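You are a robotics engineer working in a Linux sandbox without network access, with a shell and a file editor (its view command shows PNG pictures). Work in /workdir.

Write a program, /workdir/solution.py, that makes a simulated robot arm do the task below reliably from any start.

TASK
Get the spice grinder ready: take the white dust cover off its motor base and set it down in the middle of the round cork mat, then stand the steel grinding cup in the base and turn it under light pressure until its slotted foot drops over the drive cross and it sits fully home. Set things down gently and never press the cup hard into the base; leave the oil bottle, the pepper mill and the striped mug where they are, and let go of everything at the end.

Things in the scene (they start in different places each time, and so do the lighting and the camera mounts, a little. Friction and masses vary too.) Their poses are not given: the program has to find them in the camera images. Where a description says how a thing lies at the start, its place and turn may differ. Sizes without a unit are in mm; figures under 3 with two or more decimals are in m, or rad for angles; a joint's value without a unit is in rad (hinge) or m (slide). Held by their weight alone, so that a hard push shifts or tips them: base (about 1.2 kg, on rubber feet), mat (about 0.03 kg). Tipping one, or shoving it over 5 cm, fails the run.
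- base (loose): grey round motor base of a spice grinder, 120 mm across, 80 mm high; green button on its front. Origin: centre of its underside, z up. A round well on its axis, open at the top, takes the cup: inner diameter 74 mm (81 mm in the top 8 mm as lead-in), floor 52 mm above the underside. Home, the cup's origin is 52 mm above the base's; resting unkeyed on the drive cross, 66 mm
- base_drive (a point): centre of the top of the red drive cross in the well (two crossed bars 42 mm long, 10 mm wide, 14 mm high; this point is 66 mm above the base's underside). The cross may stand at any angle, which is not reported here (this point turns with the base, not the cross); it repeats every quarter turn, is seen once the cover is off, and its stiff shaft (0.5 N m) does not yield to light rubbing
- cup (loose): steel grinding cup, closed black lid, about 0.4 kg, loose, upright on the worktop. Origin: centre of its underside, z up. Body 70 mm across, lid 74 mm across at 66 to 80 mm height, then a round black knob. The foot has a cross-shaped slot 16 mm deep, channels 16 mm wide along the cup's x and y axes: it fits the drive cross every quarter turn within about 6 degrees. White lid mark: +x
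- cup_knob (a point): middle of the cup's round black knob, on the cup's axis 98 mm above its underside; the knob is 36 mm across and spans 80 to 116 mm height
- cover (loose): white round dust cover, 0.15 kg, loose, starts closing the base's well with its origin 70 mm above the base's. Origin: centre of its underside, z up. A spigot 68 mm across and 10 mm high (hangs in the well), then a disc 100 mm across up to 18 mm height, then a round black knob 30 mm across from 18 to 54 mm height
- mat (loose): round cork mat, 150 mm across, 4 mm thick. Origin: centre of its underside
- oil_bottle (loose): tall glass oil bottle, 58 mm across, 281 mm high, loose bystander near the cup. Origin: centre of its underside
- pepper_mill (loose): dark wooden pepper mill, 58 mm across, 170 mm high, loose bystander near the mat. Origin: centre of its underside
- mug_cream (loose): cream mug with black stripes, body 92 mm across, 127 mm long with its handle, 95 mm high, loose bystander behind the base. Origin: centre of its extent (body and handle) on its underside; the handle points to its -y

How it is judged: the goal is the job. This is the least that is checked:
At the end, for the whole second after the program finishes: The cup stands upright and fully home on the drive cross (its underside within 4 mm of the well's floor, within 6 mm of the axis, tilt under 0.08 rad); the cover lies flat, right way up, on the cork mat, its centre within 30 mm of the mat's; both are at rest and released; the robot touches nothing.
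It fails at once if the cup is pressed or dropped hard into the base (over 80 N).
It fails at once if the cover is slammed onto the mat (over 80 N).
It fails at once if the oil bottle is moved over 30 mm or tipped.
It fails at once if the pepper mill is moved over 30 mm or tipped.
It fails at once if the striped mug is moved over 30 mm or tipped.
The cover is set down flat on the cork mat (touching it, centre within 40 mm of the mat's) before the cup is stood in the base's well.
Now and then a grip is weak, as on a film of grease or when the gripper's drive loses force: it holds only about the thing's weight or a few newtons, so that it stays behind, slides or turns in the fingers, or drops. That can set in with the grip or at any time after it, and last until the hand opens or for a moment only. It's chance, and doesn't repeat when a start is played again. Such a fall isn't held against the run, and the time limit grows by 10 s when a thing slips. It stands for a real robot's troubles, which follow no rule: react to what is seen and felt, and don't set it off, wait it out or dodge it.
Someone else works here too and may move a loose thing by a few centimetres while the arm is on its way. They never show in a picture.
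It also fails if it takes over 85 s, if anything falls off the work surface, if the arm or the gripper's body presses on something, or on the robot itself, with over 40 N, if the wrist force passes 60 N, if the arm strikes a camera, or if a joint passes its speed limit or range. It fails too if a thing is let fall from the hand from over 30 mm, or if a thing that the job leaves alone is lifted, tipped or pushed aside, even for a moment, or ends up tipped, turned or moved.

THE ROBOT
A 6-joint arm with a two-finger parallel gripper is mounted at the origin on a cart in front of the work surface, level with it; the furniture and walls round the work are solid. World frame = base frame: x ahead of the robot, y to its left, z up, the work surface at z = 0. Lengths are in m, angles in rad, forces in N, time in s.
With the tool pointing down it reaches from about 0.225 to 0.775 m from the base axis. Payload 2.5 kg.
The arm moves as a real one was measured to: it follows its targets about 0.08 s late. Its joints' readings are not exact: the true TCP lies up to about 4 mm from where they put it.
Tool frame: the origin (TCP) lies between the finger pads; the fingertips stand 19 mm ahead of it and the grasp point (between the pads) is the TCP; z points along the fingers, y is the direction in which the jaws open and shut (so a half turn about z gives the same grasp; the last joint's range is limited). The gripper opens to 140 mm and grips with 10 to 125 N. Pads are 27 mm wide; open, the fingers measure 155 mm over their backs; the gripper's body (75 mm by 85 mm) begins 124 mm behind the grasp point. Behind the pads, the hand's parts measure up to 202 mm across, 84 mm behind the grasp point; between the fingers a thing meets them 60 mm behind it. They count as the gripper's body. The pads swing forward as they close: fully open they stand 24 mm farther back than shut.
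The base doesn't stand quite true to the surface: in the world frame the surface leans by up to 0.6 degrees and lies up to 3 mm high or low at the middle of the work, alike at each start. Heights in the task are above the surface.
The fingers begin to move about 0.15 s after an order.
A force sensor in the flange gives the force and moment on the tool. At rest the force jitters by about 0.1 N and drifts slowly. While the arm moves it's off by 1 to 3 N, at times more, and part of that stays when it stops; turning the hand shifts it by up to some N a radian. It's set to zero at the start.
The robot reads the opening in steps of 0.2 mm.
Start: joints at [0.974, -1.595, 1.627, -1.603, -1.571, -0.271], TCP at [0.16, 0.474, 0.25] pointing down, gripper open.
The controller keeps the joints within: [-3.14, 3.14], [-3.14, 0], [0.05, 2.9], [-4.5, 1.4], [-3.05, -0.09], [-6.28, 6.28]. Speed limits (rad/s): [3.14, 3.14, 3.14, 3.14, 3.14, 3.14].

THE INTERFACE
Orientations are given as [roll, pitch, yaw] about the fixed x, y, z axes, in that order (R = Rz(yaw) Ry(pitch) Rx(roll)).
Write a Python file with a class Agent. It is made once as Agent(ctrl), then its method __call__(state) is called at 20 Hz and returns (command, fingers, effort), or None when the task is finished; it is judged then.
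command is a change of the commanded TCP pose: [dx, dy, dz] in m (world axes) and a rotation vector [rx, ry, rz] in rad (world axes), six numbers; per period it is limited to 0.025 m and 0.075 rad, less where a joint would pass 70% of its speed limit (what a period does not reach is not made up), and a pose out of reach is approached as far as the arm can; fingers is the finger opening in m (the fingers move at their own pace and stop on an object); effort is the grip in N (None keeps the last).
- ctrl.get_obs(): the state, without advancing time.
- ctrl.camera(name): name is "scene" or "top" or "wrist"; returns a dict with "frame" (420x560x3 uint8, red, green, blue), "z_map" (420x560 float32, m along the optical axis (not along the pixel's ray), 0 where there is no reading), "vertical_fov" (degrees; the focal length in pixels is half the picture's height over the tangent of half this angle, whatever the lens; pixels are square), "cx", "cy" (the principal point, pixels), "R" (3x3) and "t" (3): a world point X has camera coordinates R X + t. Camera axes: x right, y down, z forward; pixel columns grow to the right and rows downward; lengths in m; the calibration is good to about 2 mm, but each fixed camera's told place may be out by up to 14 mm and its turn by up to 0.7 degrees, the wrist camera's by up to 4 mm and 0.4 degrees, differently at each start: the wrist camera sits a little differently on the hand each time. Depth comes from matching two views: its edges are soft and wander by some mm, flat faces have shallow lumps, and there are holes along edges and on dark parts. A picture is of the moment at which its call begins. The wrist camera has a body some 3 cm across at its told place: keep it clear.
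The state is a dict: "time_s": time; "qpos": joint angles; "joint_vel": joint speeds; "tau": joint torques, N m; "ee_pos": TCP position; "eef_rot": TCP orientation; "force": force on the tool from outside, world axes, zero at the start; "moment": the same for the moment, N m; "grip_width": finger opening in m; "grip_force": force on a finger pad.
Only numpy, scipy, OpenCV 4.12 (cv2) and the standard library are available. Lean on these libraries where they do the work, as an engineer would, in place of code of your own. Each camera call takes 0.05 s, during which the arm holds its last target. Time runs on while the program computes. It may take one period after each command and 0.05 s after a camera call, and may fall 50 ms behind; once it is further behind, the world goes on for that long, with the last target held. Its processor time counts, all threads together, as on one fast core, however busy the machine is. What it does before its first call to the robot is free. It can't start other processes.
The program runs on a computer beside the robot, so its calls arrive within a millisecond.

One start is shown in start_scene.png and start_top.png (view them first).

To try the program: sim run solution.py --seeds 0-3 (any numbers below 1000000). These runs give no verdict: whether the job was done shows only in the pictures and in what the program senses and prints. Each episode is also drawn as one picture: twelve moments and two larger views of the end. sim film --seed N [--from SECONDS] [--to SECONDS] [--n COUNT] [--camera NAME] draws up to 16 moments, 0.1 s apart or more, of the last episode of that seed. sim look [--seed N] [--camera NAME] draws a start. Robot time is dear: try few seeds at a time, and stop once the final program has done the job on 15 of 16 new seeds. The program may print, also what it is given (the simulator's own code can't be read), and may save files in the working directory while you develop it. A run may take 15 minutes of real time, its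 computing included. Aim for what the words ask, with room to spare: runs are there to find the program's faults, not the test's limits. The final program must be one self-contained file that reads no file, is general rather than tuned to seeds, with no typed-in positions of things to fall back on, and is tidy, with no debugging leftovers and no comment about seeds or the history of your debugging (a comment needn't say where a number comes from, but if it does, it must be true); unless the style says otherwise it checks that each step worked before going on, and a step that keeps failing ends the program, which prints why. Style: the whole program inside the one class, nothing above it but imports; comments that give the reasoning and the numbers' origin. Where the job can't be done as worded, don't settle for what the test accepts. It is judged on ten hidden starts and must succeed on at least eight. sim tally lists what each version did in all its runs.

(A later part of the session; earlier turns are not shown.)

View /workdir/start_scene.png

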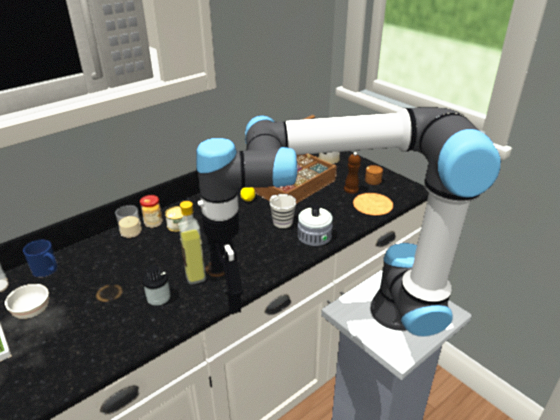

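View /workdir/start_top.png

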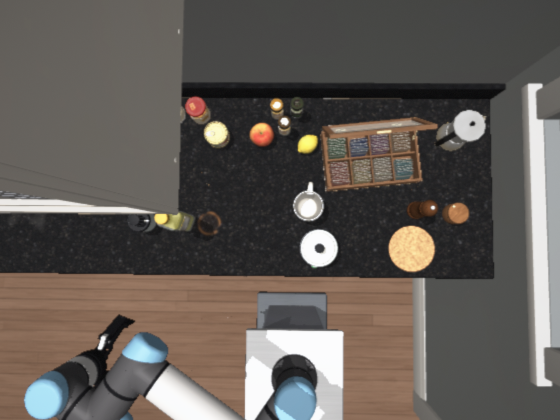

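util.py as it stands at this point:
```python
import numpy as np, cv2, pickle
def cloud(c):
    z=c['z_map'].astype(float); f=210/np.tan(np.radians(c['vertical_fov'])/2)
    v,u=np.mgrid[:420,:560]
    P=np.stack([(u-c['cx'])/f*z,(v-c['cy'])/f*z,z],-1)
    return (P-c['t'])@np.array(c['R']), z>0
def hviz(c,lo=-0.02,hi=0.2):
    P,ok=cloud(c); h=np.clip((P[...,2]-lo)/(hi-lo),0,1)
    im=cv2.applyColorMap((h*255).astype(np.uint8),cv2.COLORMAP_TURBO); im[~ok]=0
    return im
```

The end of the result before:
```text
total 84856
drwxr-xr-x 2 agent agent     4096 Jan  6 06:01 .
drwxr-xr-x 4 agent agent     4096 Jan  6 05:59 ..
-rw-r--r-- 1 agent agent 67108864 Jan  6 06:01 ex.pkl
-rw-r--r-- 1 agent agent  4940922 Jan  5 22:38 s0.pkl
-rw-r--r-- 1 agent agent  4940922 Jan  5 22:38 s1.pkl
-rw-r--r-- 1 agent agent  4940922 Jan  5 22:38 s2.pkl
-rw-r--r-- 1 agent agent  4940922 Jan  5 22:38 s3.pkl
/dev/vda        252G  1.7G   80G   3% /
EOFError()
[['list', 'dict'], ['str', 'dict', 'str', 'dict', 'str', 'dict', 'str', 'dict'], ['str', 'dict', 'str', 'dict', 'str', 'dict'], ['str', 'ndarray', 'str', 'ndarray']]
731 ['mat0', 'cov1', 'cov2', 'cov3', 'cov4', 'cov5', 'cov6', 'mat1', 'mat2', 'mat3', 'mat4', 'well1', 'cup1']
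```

```bash
cd /workdir; rm data/ex.pkl; python3 -c "
from util import *
log,sh=pickle.load(open('data/ex2.pkl','rb'))
rows=[np.hstack([sh[n]['wrist']['frame'][...,::-1],hviz(sh[n]['wrist'],-.01,.14)]) for n in ('cov1','mat1','well1','cup1')]
cv2.imwrite('pics/a.png',np.vstack(rows))
np.set_printoptions(suppress=True,linewidth=200)
for st,p in log:
  t=st['time_s']
  if 9.5<t<11.2 or 18.2<t<19 or 25.6<t<27 or 33.4<t<39.6: print(round(t,2),(p[2]*1e3).round(2),(st['ee_pos'][2]*1e3).round(2),round(p[3],2),st['force'].round(1),st['moment'].round(2),st['grip_width'],round(st['grip_force'],1))
"
```

View /workdir/pics/a.png

```text
9.7 110.43 110.43 -1.57 [-3.9  0.8  0.1] [-0. -0. -0.] 0.06992 0.0
9.75 110.43 110.43 -1.57 [-3.9  0.7  0.3] [-0.01 -0.02 -0.  ] 0.06992 0.0
9.8 110.43 110.43 -1.57 [-3.7  0.6  0.1] [-0.01 -0.01 -0.01] 0.06992 0.0
9.85 110.43 110.43 -1.57 [-3.9  0.5 -0. ] [ 0.   -0.01 -0.01] 0.06003 0.0
9.9 110.43 110.44 -1.57 [-3.9  0.8  0. ] [-0.01 -0.01 -0.02] 0.04761 0.0
9.95 110.43 110.43 -1.57 [-3.9  0.9 -0.2] [-0.01 -0.02 -0.  ] 0.03519 0.0
10.0 110.43 110.68 -1.57 [-4.6  1.4  4.9] [ 0.17  0.56 -0.02] 0.02806 38.8
10.05 110.43 110.67 -1.57 [-4.   0.7  4.6] [ 0.1   0.33 -0.01] 0.02806 38.9
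10.1 110.43 110.68 -1.57 [-4.2  1.1  4.2] [ 0.1   0.32 -0.01] 0.02806 38.9
10.15 110.43 110.68 -1.57 [-4.   0.9  4.3] [ 0.09  0.32 -0.01] 0.02806 38.9
10.2 110.43 110.68 -1.57 [-4.1  0.9  4.6] [ 0.09  0.31 -0.  ] 0.02806 38.9
10.25 110.43 110.68 -1.57 [-4.   0.8  4.2] [ 0.09  0.32 -0.02] 0.02806 38.9
10.3 110.43 110.68 -1.57 [-3.9  0.8  4.3] [ 0.1   0.32 -0.01] 0.02806 38.9
10.35 110.43 110.68 -1.57 [-4.3  0.9  4.3] [ 0.09  0.31 -0.02] 0.02806 38.9
10.4 110.43 110.68 -1.57 [-4.1  1.   4.3] [ 0.09  0.32 -0.01] 0.02806 38.9
10.45 110.43 110.67 -1.57 [-4.1  1.   4.3] [ 0.09  0.31 -0.02] 0.02806 38.9
10.5 110.43 110.68 -1.57 [-4.   0.9  4.4] [ 0.1   0.32 -0.01] 0.02806 38.9
10.55 110.43 110.68 -1.57 [-4.   1.1  4.3] [ 0.1   0.31 -0.01] 0.02806 38.9
10.6 110.43 110.68 -1.57 [-4.2  0.9  4.5] [ 0.09  0.32 -0.01] 0.02806 38.9
10.65 110.43 110.66 -1.57 [-3.9  0.9  4. ] [ 0.08  0.3  -0.  ] 0.02806 39.2
10.7 110.43 110.6 -1.57 [-3.2  1.   1.7] [-0.02  0.14 -0.01] 0.028980000000000002 19.2
10.75 110.43 110.56 -1.57 [-3.4  0.8  1.3] [-0.01  0.11 -0.  ] 0.02921 15.5
10.8 110.43 110.54 -1.57 [-3.5  0.7  1.8] [-0.    0.09 -0.01] 0.02921 15.0
10.85 111.27 110.53 -1.57 [-3.3  0.6  1.6] [-0.01  0.1  -0.  ] 0.02921 15.0
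11.05 113.59 110.59 -1.57 [-3.2  0.8  0.3] [-0.03  0.04 -0.  ] 0.02921 14.8
11.1 117.13 111.12 -1.57 [-3.7  1.  -2.1] [-0.01 -0.05 -0.01] 0.02921 14.5
11.15 121.62 112.79 -1.57 [-3.6  1.4 -2.5] [-0.02 -0.04 -0.01] 0.02921 13.9
18.25 53.0 55.24 1.57 [ 0.6  0.9 -0.8] [-0.01  0.01  0.01] 0.0276 44.1
18.3 52.0 54.24 1.57 [ 0.3  1.  -1.1] [-0.01  0.    0.01] 0.0276 44.1
18.35 51.0 53.24 1.57 [ 0.7  0.5 -1.4] [-0.01  0.    0.01] 0.0276 44.1
18.4 50.0 52.24 1.57 [ 0.2  0.7 -1.6] [-0.02  0.    0.  ] 0.0276 44.1
18.45 49.0 51.24 1.57 [ 0.2  0.8 -1.4] [-0.02  0.01  0.01] 0.0276 44.1
18.5 48.0 50.24 1.57 [ 0.1  1.3 -1.9] [-0.03  0.01  0.01] 0.0276 44.1
18.55 47.0 49.24 1.57 [-0.1  1.1 -2.5] [-0.02  0.02  0.01] 0.0276 44.1
18.6 47.0 48.25 1.57 [-0.2  2.4  2.4] [ 0.53  0.19 -0.02] 0.0276 44.6
18.65 47.0 47.76 1.57 [-2.9  2.6 13.5] [ 0.43  1.41 -0.04] 0.0276 45.5
18.7 47.0 47.69 1.57 [-3.9  1.4 15.3] [ 0.2   1.82 -0.05] 0.0276 45.6
18.75 47.0 47.7 1.57 [-4.   1.3 14.7] [ 0.15  1.85 -0.04] 0.0276 45.6
18.8 47.0 47.7 1.57 [-3.8  1.5 14.5] [ 0.13  1.83 -0.04] 0.0276 45.6
18.85 47.0 47.7 1.57 [-3.8  1.4 14.2] [ 0.12  1.8  -0.04] 0.0276 45.6
18.9 47.0 47.7 1.57 [-4.   1.6 14.2] [ 0.13  1.8  -0.04] 0.0276 45.6
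18.95 47.0 47.71 1.57 [-3.8  1.8 14.1] [ 0.12  1.79 -0.04] 0.0276 45.6
25.8 103.02 103.02 2.2 [-0.3  1.4  0.5] [0.01 0.01 0.02] 0.06992 0.0
25.85 103.02 103.01 2.2 [-0.4  1.5  0.5] [-0.01  0.02  0.03] 0.06992 0.0
25.9 103.02 103.01 2.2 [-0.3  1.3  0.3] [-0.01  0.02  0.01] 0.06992 0.0
25.95 103.02 103.02 2.2 [-0.2  1.6 -0. ] [-0.01  0.01  0.02] 0.06003 0.0
26.0 103.02 103.02 2.2 [-0.3  1.5  0.2] [0.   0.01 0.02] 0.04761 0.0
26.05 103.02 103.02 2.2 [ 3.8  7.4 10. ] [ 0.82 -0.23  0.03] 0.03542 9.8
26.1 103.02 103.31 2.2 [-0.8  2.2  4.1] [ 0.16  0.35 -0.01] 0.03404 39.2
26.15 103.02 103.3 2.2 [-0.4  2.2  4.2] [ 0.14  0.31 -0.  ] 0.03404 39.2
26.2 103.02 103.3 2.2 [-0.4  1.9  4.4] [ 0.13  0.29 -0.01] 0.03404 39.2
26.25 103.02 103.3 2.2 [-0.5  2.   4.3] [ 0.14  0.3  -0.01] 0.03404 39.2
26.3 103.02 103.3 2.2 [-0.5  2.1  4.5] [0.13 0.29 0.  ] 0.03404 39.2
26.35 103.02 103.3 2.2 [-0.4  1.9  4.4] [ 0.13  0.29 -0.  ] 0.03404 39.2
26.4 103.02 103.3 2.2 [-0.6  2.1  4.2] [0.14 0.3  0.  ] 0.03404 39.2
26.45 103.02 103.3 2.2 [-0.5  1.8  4.3] [ 0.14  0.3  -0.  ] 0.03404 39.2
26.5 103.02 103.3 2.2 [-0.5  2.1  4. ] [ 0.12  0.3  -0.01] 0.03404 39.2
26.55 103.02 103.31 2.2 [-0.5  2.   4.1] [ 0.13  0.29 -0.01] 0.03404 39.2
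26.6 103.02 103.3 2.2 [-0.4  2.   4.2] [ 0.13  0.29 -0.01] 0.03404 39.2
26.65 103.02 103.3 2.2 [-0.4  1.9  4.3] [ 0.13  0.3  -0.01] 0.03404 39.2
26.7 103.02 103.3 2.2 [-0.6  2.   4. ] [0.13 0.3  0.  ] 0.03404 39.2
26.75 103.02 103.31 2.2 [-0.4  1.9  4.5] [ 0.14  0.3  -0.  ] 0.03404 39.2
26.8 103.02 103.3 2.2 [-0.6  2.2  4.2] [ 0.14  0.3  -0.01] 0.03404 39.2
26.85 103.02 103.3 2.2 [-0.1  1.9  4.3] [ 0.14  0.3  -0.  ] 0.03404 39.2
26.9 103.02 103.3 2.2 [-0.5  2.   4.3] [ 0.14  0.29 -0.01] 0.03404 39.2
26.95 103.72 103.3 2.2 [-0.6  2.   4.3] [ 0.13  0.3  -0.  ] 0.03404 39.2
33.45 171.5 172.44 1.57 [ 0.1  0.1 -3.3] [-0.02  0.02  0.  ] 0.03404 39.3
33.5 171.0 171.95 1.57 [-0.3  0.4 -3. ] [-0.02  0.02  0.01] 0.03404 39.3
33.55 170.5 171.44 1.57 [-0.3  0.6 -2.9] [-0.02  0.02  0.01] 0.03404 39.3
33.6 170.0 170.94 1.57 [-0.2  0.7 -2.8] [-0.02  0.02  0.01] 0.03404 39.3
33.65 169.5 170.44 1.57 [-0.   0.2 -2.9] [-0.01  0.01  0.  ] 0.03404 39.3
33.7 169.0 169.94 1.57 [-0.3  0.2 -2.7] [-0.01  0.01  0.  ] 0.03404 39.3
33.75 168.5 169.44 1.57 [ 0.3  0.1 -3.1] [-0.01  0.01 -0.  ] 0.03404 39.3
33.8 168.0 168.94 1.57 [ 0.3  0.3 -2.6] [-0.02  0.02  0.02] 0.03404 39.3
33.85 168.0 168.55 1.57 [-1.8  1.2  5.1] [ 0.28  0.69 -0.01] 0.03404 40.1
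33.9 168.0 168.43 1.57 [-3.1  1.4 10.2] [ 0.45  1.38 -0.01] 0.03404 40.5
33.95 168.0 168.42 1.57 [-3.5  1.3 10.6] [ 0.49  1.55 -0.02] 0.03404 40.6
34.0 168.0 168.43 1.57 [-3.5  1.4 10.1] [ 0.48  1.55 -0.  ] 0.03404 40.6
34.05 168.0 168.43 1.57 [-3.4  1.5 10. ] [ 0.46  1.55 -0.02] 0.03404 40.6
34.1 168.0 168.43 1.57 [-3.3  1.5 10. ] [ 0.46  1.54 -0.01] 0.03404 40.6
34.15 168.0 168.43 1.57 [-3.5  1.5 10. ] [ 0.47  1.54 -0.02] 0.03404 40.6
34.2 168.0 168.43 1.57 [-3.2  1.5  9.9] [ 0.48  1.54 -0.02] 0.03404 40.6
34.25 168.0 168.43 1.57 [-3.3  1.4 10. ] [ 0.47  1.54 -0.02] 0.03404 40.6
34.3 168.0 168.43 1.57 [-3.3  1.5  9.8] [ 0.46  1.53 -0.02] 0.03404 40.6
34.35 168.18 168.43 1.59 [-3.4  1.5 10.1] [ 0.46  1.55 -0.03] 0.03404 40.6
34.55 168.35 168.45 1.6 [-3.5  1.8  9.3] [ 0.46  1.51 -0.07] 0.03404 40.5
34.6 168.46 168.51 1.62 [-2.4  1.5  6.7] [ 0.31  0.99 -0.04] 0.03404 40.3
34.65 168.52 168.57 1.64 [-1.4  1.   3.9] [ 0.17  0.61 -0.03] 0.03404 40.0
34.7 168.54 168.6 1.65 [-0.9  0.9  1.7] [ 0.1   0.42 -0.01] 0.03404 39.9
34.75 168.55 168.62 1.67 [-0.6  0.7  1.8] [ 0.06  0.33 -0.01] 0.03404 39.8
34.8 168.57 168.62 1.69 [-0.2  0.2  1.9] [ 0.05  0.32 -0.01] 0.03404 39.8
34.85 168.59 168.63 1.71 [-0.7  0.3  2.1] [ 0.04  0.31 -0.01] 0.03404 39.8
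34.9 168.59 168.63 1.72 [-1.   0.3  1.1] [ 0.03  0.34 -0.01] 0.03404 39.8
34.95 168.6 168.63 1.74 [-0.4  0.8  1.3] [ 0.03  0.32 -0.01] 0.03404 39.8
35.0 168.62 168.63 1.76 [-1.4  0.9  1.9] [ 0.03  0.31 -0.01] 0.03404 39.8
35.05 168.62 168.63 1.77 [-0.7  0.5  1.2] [ 0.03  0.3  -0.01] 0.03404 39.8
35.1 168.62 168.63 1.79 [-0.4  0.8  1. ] [ 0.03  0.32 -0.  ] 0.03404 39.8
35.15 168.62 168.64 1.81 [-0.8  0.5  0.8] [ 0.03  0.3  -0.  ] 0.03404 39.8
35.2 168.62 168.64 1.82 [-0.6  1.5  1.1] [ 0.02  0.33 -0.  ] 0.03404 39.7
35.25 168.62 168.64 1.84 [0.2 1.1 1.1] [ 0.03  0.31 -0.01] 0.03404 39.7
35.3 168.62 168.64 1.86 [-0.2  1.3  0.8] [0.02 0.32 0.  ] 0.03404 39.7
35.35 168.6 168.63 1.88 [0.  0.9 0.2] [ 0.03  0.32 -0.01] 0.03404 39.7
35.4 168.61 168.63 1.89 [-0.7  1.2  1.2] [ 0.02  0.32 -0.02] 0.03404 39.7
35.45 168.61 168.63 1.91 [-0.9  1.4  1.1] [ 0.01  0.31 -0.  ] 0.03404 39.7
35.5 168.61 168.62 1.93 [-0.4  1.5  0.9] [-0.    0.3  -0.01] 0.03404 39.7
35.55 168.6 168.62 1.94 [-0.8  1.2  0.6] [-0.    0.29 -0.  ] 0.03404 39.7
35.6 168.59 168.62 1.96 [-0.2  0.7  0.8] [-0.01  0.31 -0.01] 0.03404 39.7
35.65 168.6 168.61 1.98 [0.2 1.7 1.3] [-0.01  0.3  -0.  ] 0.03404 39.7
35.7 168.59 168.61 1.99 [-0.2  1.2  0.8] [-0.02  0.27 -0.01] 0.03404 39.7
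35.75 168.59 168.61 2.01 [0.2 1.6 0.7] [-0.03  0.27  0.01] 0.03404 39.7
35.8 168.59 168.6 2.03 [0.2 1.5 1.3] [-0.03  0.26  0.01] 0.03404 39.7
35.85 168.6 168.59 2.05 [0.2 1.3 1.1] [-0.05  0.25 -0.  ] 0.03404 39.7
35.9 168.58 168.59 2.06 [0.  1.3 0.4] [-0.05  0.24 -0.01] 0.03404 39.7
35.95 168.56 168.59 2.08 [-0.1  0.8 -0.2] [-0.08  0.24 -0.01] 0.03404 39.7
36.0 168.56 168.57 2.1 [0.  1.7 1. ] [-0.1   0.25  0.  ] 0.03404 39.7
36.05 168.55 168.57 2.11 [-0.9  1.4  0.5] [-0.1   0.22  0.01] 0.03404 39.7
36.1 168.53 168.56 2.13 [-0.4  1.9  0.1] [-0.09  0.16  0.  ] 0.03404 39.7
36.15 168.52 168.55 2.15 [-0.8  2.1  0.2] [-0.07  0.12  0.02] 0.03404 39.7
36.2 168.5 168.54 2.16 [-0.2  1.6  0.4] [-0.06  0.12  0.01] 0.03404 39.7
36.25 168.5 168.54 2.18 [-0.1  2.   0.7] [-0.07  0.1  -0.  ] 0.03404 39.7
36.3 168.48 168.52 2.2 [-0.5  1.7  0.2] [-0.08  0.12  0.02] 0.03404 39.7
36.35 168.47 168.51 2.22 [-0.8  1.4  0.6] [-0.08  0.12  0.01] 0.03404 39.7
36.4 168.45 168.49 2.23 [-1.   1.3 -0.2] [-0.09  0.11  0.01] 0.03404 39.7
36.45 168.43 168.47 2.25 [-0.9  0.9 -0. ] [-0.1   0.07  0.  ] 0.03404 39.6
36.5 168.4 168.44 2.27 [-0.5  1.3 -0.4] [-0.12  0.02  0.  ] 0.03404 39.6
36.55 168.37 168.41 2.28 [ 0.2  1.2 -0.4] [-0.15 -0.03 -0.  ] 0.03404 39.6
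36.6 168.33 168.38 2.3 [ 0.3  0.8 -1. ] [-0.15 -0.07 -0.01] 0.03404 39.6
36.65 168.3 168.34 2.32 [-0.1  0.9 -0.6] [-0.16 -0.1  -0.  ] 0.03404 39.5
36.7 168.27 168.3 2.33 [ 0.5  1.5 -0.3] [-0.14 -0.12  0.01] 0.03404 39.5
36.75 168.22 168.24 2.35 [ 0.2  1.4 -1.5] [-0.12 -0.11  0.01] 0.03404 39.5
36.8 168.13 168.14 2.37 [ 0.2  2.1 -3.5] [0.   0.02 0.02] 0.03404 39.3
36.85 168.04 168.01 2.39 [ 0.2  2.2 -3.5] [-0.02  0.04  0.02] 0.03404 39.3
36.9 167.95 167.91 2.4 [-0.2  1.8 -3.6] [-0.02  0.01  0.03] 0.03404 39.3
36.95 167.87 167.82 2.42 [-0.4  2.3 -3.2] [-0.03  0.02  0.03] 0.03404 39.3
37.0 167.78 167.74 2.44 [ 0.   2.4 -3.2] [-0.04  0.02  0.01] 0.03404 39.3
37.05 167.71 167.65 2.45 [ 0.2  2.6 -2.9] [-0.02  0.01  0.02] 0.03404 39.3
37.1 167.63 167.56 2.47 [ 0.3  1.9 -2.9] [-0.03  0.02  0.03] 0.03404 39.3
37.15 167.53 167.48 2.49 [ 0.5  2.1 -3.7] [-0.04  0.02  0.03] 0.03404 39.3
37.2 167.44 167.4 2.5 [-0.3  1.7 -3.5] [-0.03  0.03  0.01] 0.03404 39.3
37.25 167.35 167.31 2.52 [-0.2  2.6 -3.5] [-0.03  0.03  0.03] 0.03404 39.3
37.3 167.28 167.22 2.54 [-0.3  2.  -2.9] [-0.02  0.02  0.03] 0.03404 39.3
37.35 167.2 167.14 2.56 [-0.5  3.2 -2.5] [-0.02  0.02  0.03] 0.03404 39.3
37.4 167.12 167.05 2.57 [-0.6  3.  -3. ] [-0.03  0.02  0.02] 0.03404 39.3
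37.45 167.04 166.98 2.59 [-0.9  2.5 -3.2] [-0.04  0.01  0.02] 0.03404 39.3
37.5 166.96 166.91 2.61 [ 0.3  2.4 -3. ] [ 0.2  -0.2   0.01] 0.03404 39.4
37.55 166.89 166.85 2.62 [-0.3  3.6 -2.5] [ 0.54 -0.26 -0.02] 0.03404 39.4
37.6 166.82 166.77 2.64 [ 0.9  3.8 -2.3] [ 0.91 -0.31 -0.06] 0.03404 39.4
37.65 166.77 166.7 2.66 [ 0.7  4.7 -1.8] [ 1.1  -0.29 -0.18] 0.03404 39.4
37.7 166.73 166.66 2.67 [-0.1  4.2 -1.1] [ 0.99 -0.14 -0.31] 0.03404 39.5
37.75 166.68 166.64 2.69 [ 0.   4.1 -1.1] [ 0.71  0.   -0.32] 0.03404 39.6
37.8 166.67 166.62 2.71 [-0.3  3.6  0.2] [ 0.54  0.07 -0.33] 0.03404 39.6
37.85 166.66 166.61 2.73 [-0.1  3.1  0.4] [ 0.43  0.12 -0.34] 0.03404 39.6
37.9 166.66 166.59 2.74 [-1.1  3.1  1.2] [ 0.32  0.13 -0.33] 0.03404 39.6
37.95 166.65 166.59 2.76 [-1.6  2.8  0.7] [ 0.24  0.15 -0.34] 0.03404 39.7
38.0 166.65 166.59 2.78 [-1.3  2.8  0.7] [ 0.19  0.14 -0.34] 0.03404 39.6
38.05 166.62 166.6 2.79 [-0.8  2.8 -0.3] [ 0.15  0.14 -0.33] 0.03404 39.6
38.1 166.58 166.58 2.81 [-1.1  2.1 -0.8] [ 0.12  0.13 -0.34] 0.03404 39.6
38.15 166.56 166.57 2.83 [-0.8  2.7 -0.2] [ 0.1   0.12 -0.34] 0.03404 39.7
38.2 166.53 166.55 2.84 [-1.3  3.  -0.5] [ 0.07  0.14 -0.34] 0.03404 39.7
38.25 166.53 166.54 2.86 [-1.8  2.4  1.1] [ 0.08  0.15 -0.35] 0.03404 39.7
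38.3 166.51 166.53 2.88 [-2.1  2.4 -0. ] [ 0.06  0.13 -0.35] 0.03404 39.7
38.35 166.51 166.51 2.9 [-1.3  2.8  0.8] [ 0.04  0.13 -0.35] 0.03404 39.7
38.4 166.5 166.51 2.91 [-1.3  2.4  0.5] [ 0.05  0.14 -0.34] 0.03404 39.7
38.45 166.49 166.5 2.93 [-1.2  2.3  0.5] [ 0.04  0.13 -0.35] 0.03404 39.7
38.5 166.48 166.5 2.95 [-1.7  2.6  0.4] [ 0.03  0.12 -0.35] 0.03404 39.7
38.55 166.47 166.5 2.96 [-1.3  3.   0.5] [ 0.    0.11 -0.36] 0.03404 39.7
38.6 166.47 166.5 2.98 [-1.2  3.5  1. ] [ 0.03  0.12 -0.35] 0.03404 39.7
38.65 166.46 166.49 3.0 [-1.3  3.4  0.5] [ 0.02  0.11 -0.37] 0.03404 39.7
38.7 166.45 166.49 3.01 [-1.8  2.9  0.8] [ 0.01  0.1  -0.36] 0.03404 39.7
38.75 166.44 166.49 3.03 [-1.8  3.2  0.3] [ 0.01  0.12 -0.35] 0.03404 39.8
38.8 166.42 166.46 3.05 [-1.3  3.7 -0. ] [ 0.01  0.1  -0.37] 0.03404 39.8
38.85 166.41 166.45 3.07 [-1.6  2.8  0.5] [ 0.01  0.08 -0.36] 0.03404 39.8
38.9 166.41 166.45 3.08 [-1.9  3.1  1. ] [ 0.01  0.09 -0.36] 0.03404 39.8
38.95 166.4 166.44 3.1 [-1.1  2.5  0.8] [ 0.    0.11 -0.36] 0.03404 39.8
39.0 166.4 166.44 3.12 [-1.7  3.1  0.7] [-0.01  0.1  -0.36] 0.03404 39.8
39.05 166.39 166.44 3.13 [-1.7  2.4  0.7] [-0.    0.1  -0.36] 0.03404 39.8
39.1 166.37 166.43 3.15 [-1.4  2.6  0.1] [-0.01  0.09 -0.37] 0.03404 39.8
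39.15 166.36 166.43 3.17 [-1.6  3.1  0.5] [-0.02  0.09 -0.37] 0.03404 39.8
39.2 166.37 166.42 3.18 [-1.9  2.7  1. ] [-0.    0.1  -0.37] 0.03404 39.8
39.25 166.37 166.43 3.2 [-2.2  2.5  1.2] [ 0.    0.08 -0.36] 0.03404 39.8
39.3 166.36 166.43 3.22 [-2.2  2.1  0.4] [ 0.    0.09 -0.37] 0.03404 39.8
39.35 166.36 166.42 3.24 [-1.4  2.   1.3] [ 0.01  0.09 -0.37] 0.03404 39.8
39.4 166.37 166.41 3.25 [-1.9  2.3  1.1] [-0.    0.08 -0.36] 0.03404 39.8
39.45 166.36 166.4 3.27 [-1.4  2.4  0.8] [-0.02  0.07 -0.36] 0.03404 39.8
39.5 166.36 166.41 3.27 [-2.   2.2  0.3] [-0.03  0.06 -0.36] 0.03404 39.8
```

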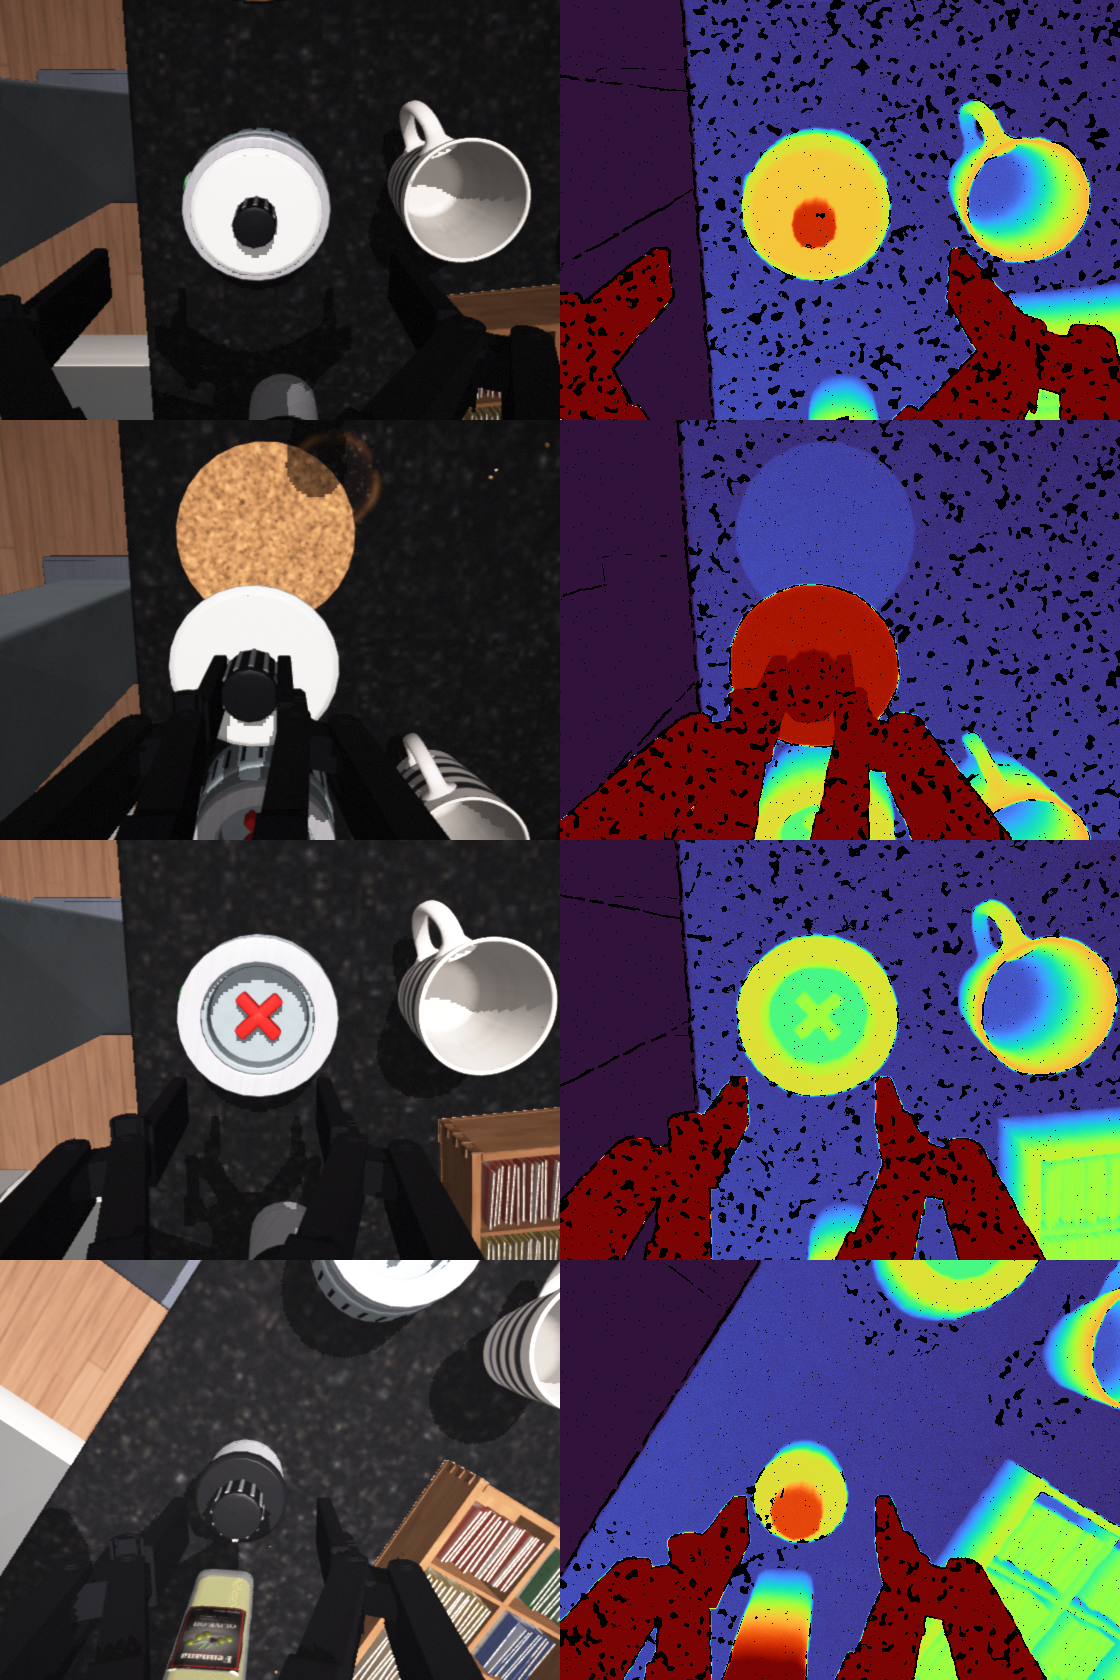

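```bash
cd /workdir; cat > t1.py <<'E'
from util import *
import time
from scipy.optimize import least_squares
from scipy.spatial.transform import Rotation as Ro
log,sh=pickle.load(open('data/ex2.pkl','rb'))
np.set_printoptions(suppress=True,precision=1,linewidth=200)
PR=dict(cover=[(0,124),(15,124),(15,88),(50,88),(50,80),(60,80),(60,0)],base=[(0,66),(21,66),(21,52),(37,52),(37,72),(40.5,72),(40.5,80),(60,80),(60,0)],cup=[(0,116),(18,116),(18,80),(37,80),(37,66),(35,66),(35,0)])
def dist(pr,rz):
    a=pr[:-1];d=pr[1:]-a; q=rz[:,None]-a; t=np.clip((q*d).sum(-1)/(d*d).sum(-1),0,1)
    return np.linalg.norm(q-t[...,None]*d,axis=-1).min(1)
ims=[]
for n,k,xy in [('cov1','cover',(443,2)),('cov2','cover',(443,2)),('cov3','cover',(443,2)),('well1','base',(443,2)),('cup1','cup',(467,-226)),('mat4','cover',(440,245))]:
    c=sh[n]['wrist'];P,ok=cloud(c);P=P*1e3;pr=np.array(PR[k],float)
    if n=='mat4': pr=pr[:5]-[0,66]
    z=c['z_map'];g=cv2.dilate(z,np.ones((3,3)))-cv2.erode(np.where(z>0,z,9),np.ones((3,3)))
    for thr in (1,.02,.01):
        m=ok&(np.linalg.norm(P[...,:2]-xy,axis=-1)<pr[:,0].max()+10)&(P[...,2]>10)&(P[...,2]<135)&(g<thr*z*2)
        p=P[m]; f=lambda x:dist(pr,np.c_[np.linalg.norm(p[::5,:2]-x[:2],axis=1),p[::5,2]-x[2]])
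        t=time.time();r=least_squares(f,[*xy,0.],loss='cauchy',f_scale=1.5);print(n,thr,r.x,np.median(r.fun),time.time()-t)
        if thr==1:
            im=np.zeros((560,320,3),np.uint8);rr=np.linalg.norm(p[:,:2]-r.x[:2],axis=1)
            near=((p[:,:2]-r.x[:2])@((-c['R'].T@c['t'])[:2]*1e3-r.x[:2]))>0
            im[(555-4*(p[:,2]-r.x[2])).astype(int),(rr*4).astype(int)]=np.where(near[:,None],[0,255,0],[255,150,0])
            cv2.polylines(im,[np.c_[pr[:,0]*4,555-4*pr[:,1]].astype(np.int32)],False,(0,0,255));ims.append(im)
    f=c['frame'].astype(int);o=-c['R'].T@c['t']*1e3
    def onp(m,h):
        v,u=np.nonzero(m);F=210/np.tan(np.radians(c['vertical_fov'])/2);d=np.c_[(u-c['cx'])/F,(v-c['cy'])/F,u*0+1]@c['R'];q=o+d*((h-o[2])/d[:,2:])
        return q[:,:2]
    if k=='base': print(' cross',onp((f[...,0]>2*f[...,1])&(f[...,0]>100)&m,64.5).mean(0))
    if k=='cover': print(' white',cv2.minEnclosingCircle(onp(cv2.morphologyEx(((f.min(-1)>215)&m).astype(np.uint8),cv2.MORPH_OPEN,np.ones((3,3))),pr[2,1]-1.5).astype(np.float32)))
    t=P[ok&(abs(P[...,2])<8)&(P[...,0]>350)];print(' plane',np.linalg.lstsq(np.c_[(t[:,:2]-xy)/1e3,t[:,0]*0+1],t[:,2])[0])
cv2.imwrite('pics/a.png',np.hstack(ims))
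# hand in tool frame
ims=[]
for n in ('cov1','well1','mat1'):
    st=sh[n]['st'];R=Ro.from_euler('xyz',st['eef_rot']).as_matrix();P,ok=cloud(sh[n]['wrist']);p=(P[ok]-st['ee_pos'])@R*1e3;p=p[p[:,2]<22]
    for z in range(-120,22,20):
        q=p[(p[:,2]>z)&(p[:,2]<z+20)]
        if len(q)>20: print(n,z,np.percentile(q[:,0],[.5,99.5]),np.percentile(q[:,1],[.5,99.5]),np.percentile(abs(q[:,1]),.5))
def fk(q):
    T=np.eye(4);out=[]
    for t,d,a,al in zip(q,[.1625,0,0,.1333,.0997,.0996],[0,-.425,-.3922,0,0,0],[np.pi/2,0,0,np.pi/2,-np.pi/2,0]):
        c,s,ca,sa=np.cos(t),np.sin(t),np.cos(al),np.sin(al)
        T=T@np.array([[c,-s*ca,s*sa,a*c],[s,c*ca,-c*sa,a*s],[0,sa,ca,d],[0,0,0,1]]);out.append(T[:3,3]*1e3)
    return np.array(out)
for n in ('cov1','cup1'): print(fk(sh[n]['st']['qpos']),sh[n]['st']['ee_pos']*1e3,sh[n]['st']['qpos']*1e3,sh[n]['st']['eef_rot']*1e3)
cv2.imwrite('pics/b.png',np.hstack([cv2.resize(sh['well1']['wrist']['frame'][85:265,170:350,::-1],None,fx=4,fy=4),cv2.resize(sh['cup1']['wrist']['frame'][140:320,150:330,::-1],None,fx=4,fy=4)]))
E
python3 t1.py
```

View /workdir/pics/a.png

View /workdir/pics/b.png

```text
cov1 1 [443.7  -2.4  -1.5] 0.6366178658504396 0.10717511177062988
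cov1 0.02 [443.9  -2.3  -1.5] 0.5973185988917322 0.09229183197021484
cov1 0.01 [443.5  -3.1  -1.4] 0.566380617808278 0.10638737678527832
 white ((444.3231201171875, 0.8661544919013977), 48.42875289916992)
 plane [ -6.3 -11.8  -1.5]
cov2 1 [437.2   0.9  -1.5] 0.6473240984891646 0.10830903053283691
cov2 0.02 [437.6   0.1  -1.5] 0.6331799946741228 0.09583353996276855
cov2 0.01 [437.3   0.2  -1.4] 0.6027878592031968 0.10930132865905762
 white ((441.5947265625, 4.045881271362305), 50.81229782104492)
 plane [-12.2 -10.3  -1. ]
cov3 1 [440.8   7.   -1.3] 0.6566936931454777 0.08248066902160645
cov3 0.02 [440.6   6.8  -1.3] 0.6145612659261701 0.08865571022033691
cov3 0.01 [440.3   6.9  -1.3] 0.5952155341957734 0.07446599006652832
 white ((439.6930236816406, 5.144540309906006), 53.44033432006836)
 plane [-14.1  -4.6  -1. ]
well1 1 [443.3  -0.9  -1.5] 0.6007349373684718 0.11771225929260254
well1 0.02 [443.5  -0.6  -1.5] 0.5736885224093555 0.09712791442871094
well1 0.01 [443.7  -0.6  -1.4] 0.567659751039141 0.10534381866455078
 cross [443.7   0.1]
 plane [ -5.3 -11.6  -1.7]
cup1 1 [ 468.  -228.    -0.8] 0.5456747221191396 0.031780242919921875
cup1 0.02 [ 468.2 -227.9   -0.8] 0.4854660230859693 0.02407240867614746
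cup1 0.01 [ 467.2 -228.8   -0.7] 0.5055517803755336 0.045635223388671875
 plane [-7.5 -6.  -0.3]
mat4 1 [442.1 239.7  -2.8] 0.603296346329131 0.03609156608581543
mat4 0.02 [442.2 239.7  -2.8] 0.6283840825396254 0.04414510726928711
mat4 0.01 [439.7 239.4  -2.7] 0.5744810693376934 0.045313119888305664
 white ((441.876708984375, 241.91770935058594), 48.47832489013672)
 plane [ -7.3 -13.1  -1.9]
cov1 -120 [-5.4  9.6] [-60.1  89.2] 34.80397215499297
cov1 -100 [-15.7  10. ] [-71.6 100.4] 48.72888755893504
cov1 -80 [-27.2  15.9] [-77.2 104.6] 63.56060059748445
cov1 -60 [-36.   10.4] [-81.8 104.7] 67.8553753642757
cov1 -40 [-29.4  10.4] [-86.  105.4] 67.77163521682245
cov1 -20 [-39.9  10.1] [-90.9 101.1] 67.95776686578344
cov1 0 [-100.7    7.2] [-139.7  135.7] 71.71229454247002
well1 -120 [-6.6 13.3] [-58.3  64.4] 16.531877087552274
well1 -100 [-16.4   9.3] [-62.8  67.7] 22.283047923867365
well1 -80 [-26.5  10. ] [-66.1  66.9] 28.34168065191365
well1 -60 [-43.4  16. ] [-76.   68.9] 33.357519366414124
well1 -40 [-55.6  10.5] [-81.5  74.3] 33.182712628511
well1 -20 [-65.7  10.6] [-80.3  77.1] 33.20178849813013
well1 0 [-89.   10.1] [-85.8 125.6] 33.375378434795884
mat1 -120 [-6.6 13.5] [-51.7  54.1] 8.673977732399123
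mat1 -100 [-15.1   9.2] [-52.   50.7] 10.076124330833505
mat1 -80 [-22.6   9.8] [-51.5  48. ] 11.750398944455265
mat1 -60 [-38.4  16. ] [-52.1  46.8] 12.343932637509369
mat1 -40 [-56.6  11.6] [-64.3  55.8] 12.151106967219297
mat1 -20 [-52.6  10.8] [-34.1  33.7] 0.08289177884177722
mat1 0 [-80.2  11.6] [-53.4  47.3] 0.11648463259778513
mat1 20 [-79.2  11.4] [-25.8  56.4] 0.5732987559340511
[[   0.     0.   162.5]
 [  58.7  -18.5  583. ]
 [-309.5   97.7  514.3]
 [-349.6  -29.4  514.3]
 [-444.7    0.7  514.3]
 [-444.7    0.7  414.7]] [445.  -0. 190.] [ -305.9 -1716.2  1892.3 -1746.8 -1570.8 -1875.9] [-3141.6    -0.   1569.9]
[[   0.     0.   162.5]
 [  -2.4    1.9  587.5]
 [-303.4  242.4  514.3]
 [-386.6  138.3  514.3]
 [-464.5  200.5  514.3]
 [-464.5  200.5  414.7]] [ 465. -200.  190.] [ -674.2 -1563.7  1751.4 -1758.4 -1570.8 -2874.1] [-3141.6    -0.   2199.9]
```

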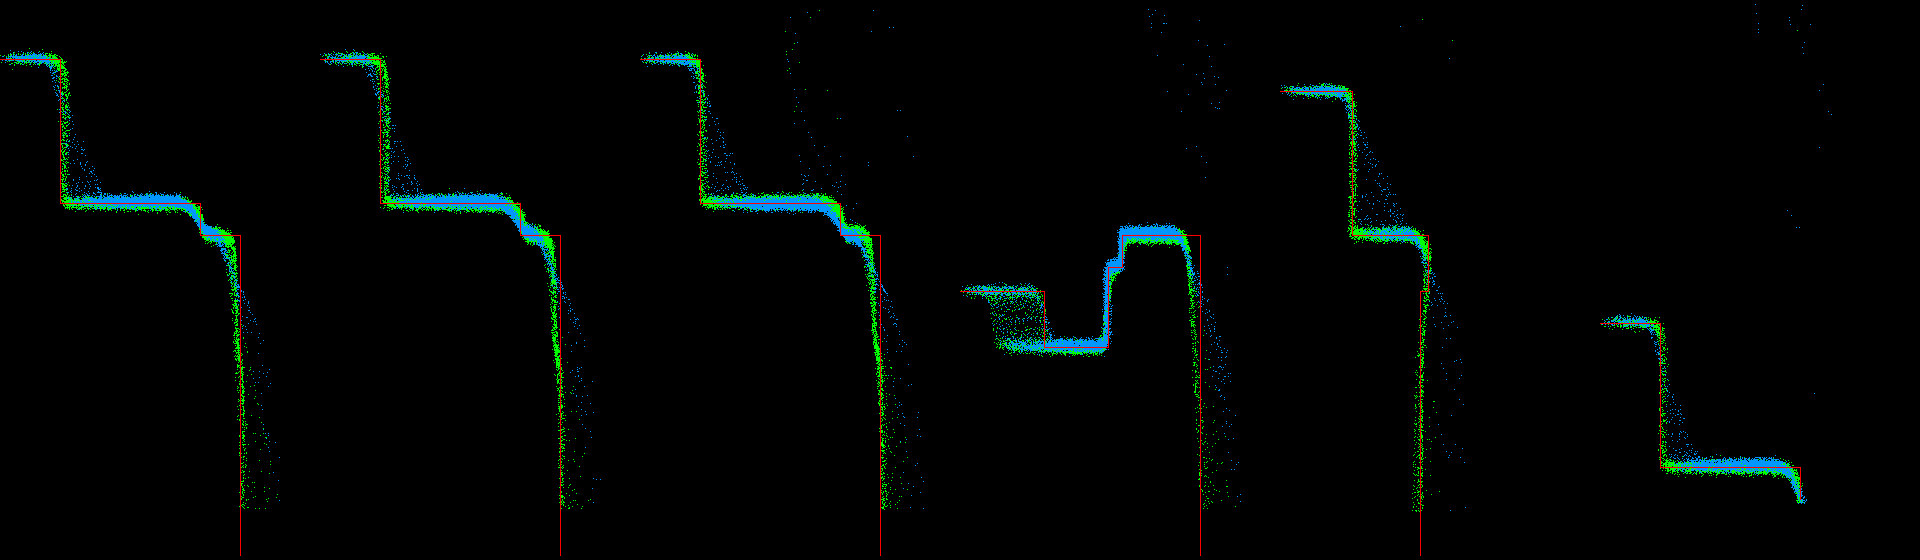

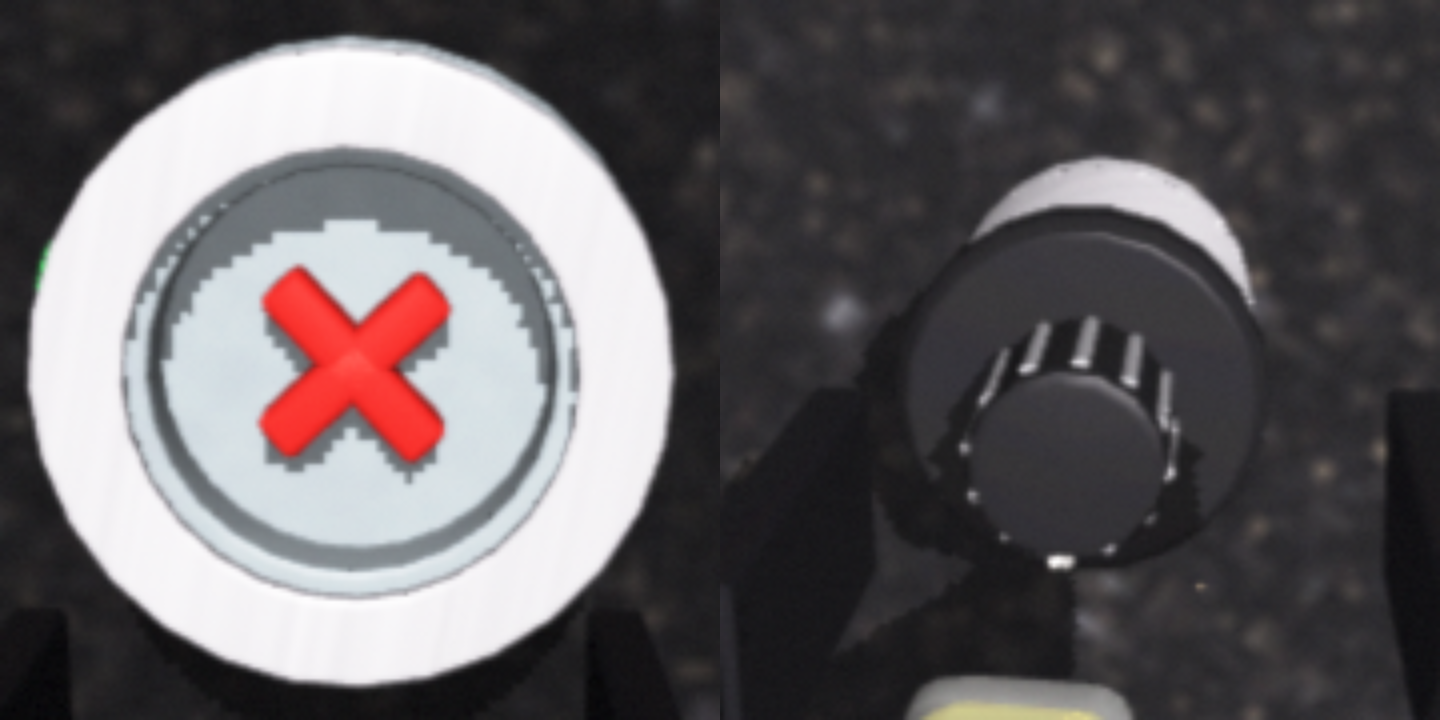

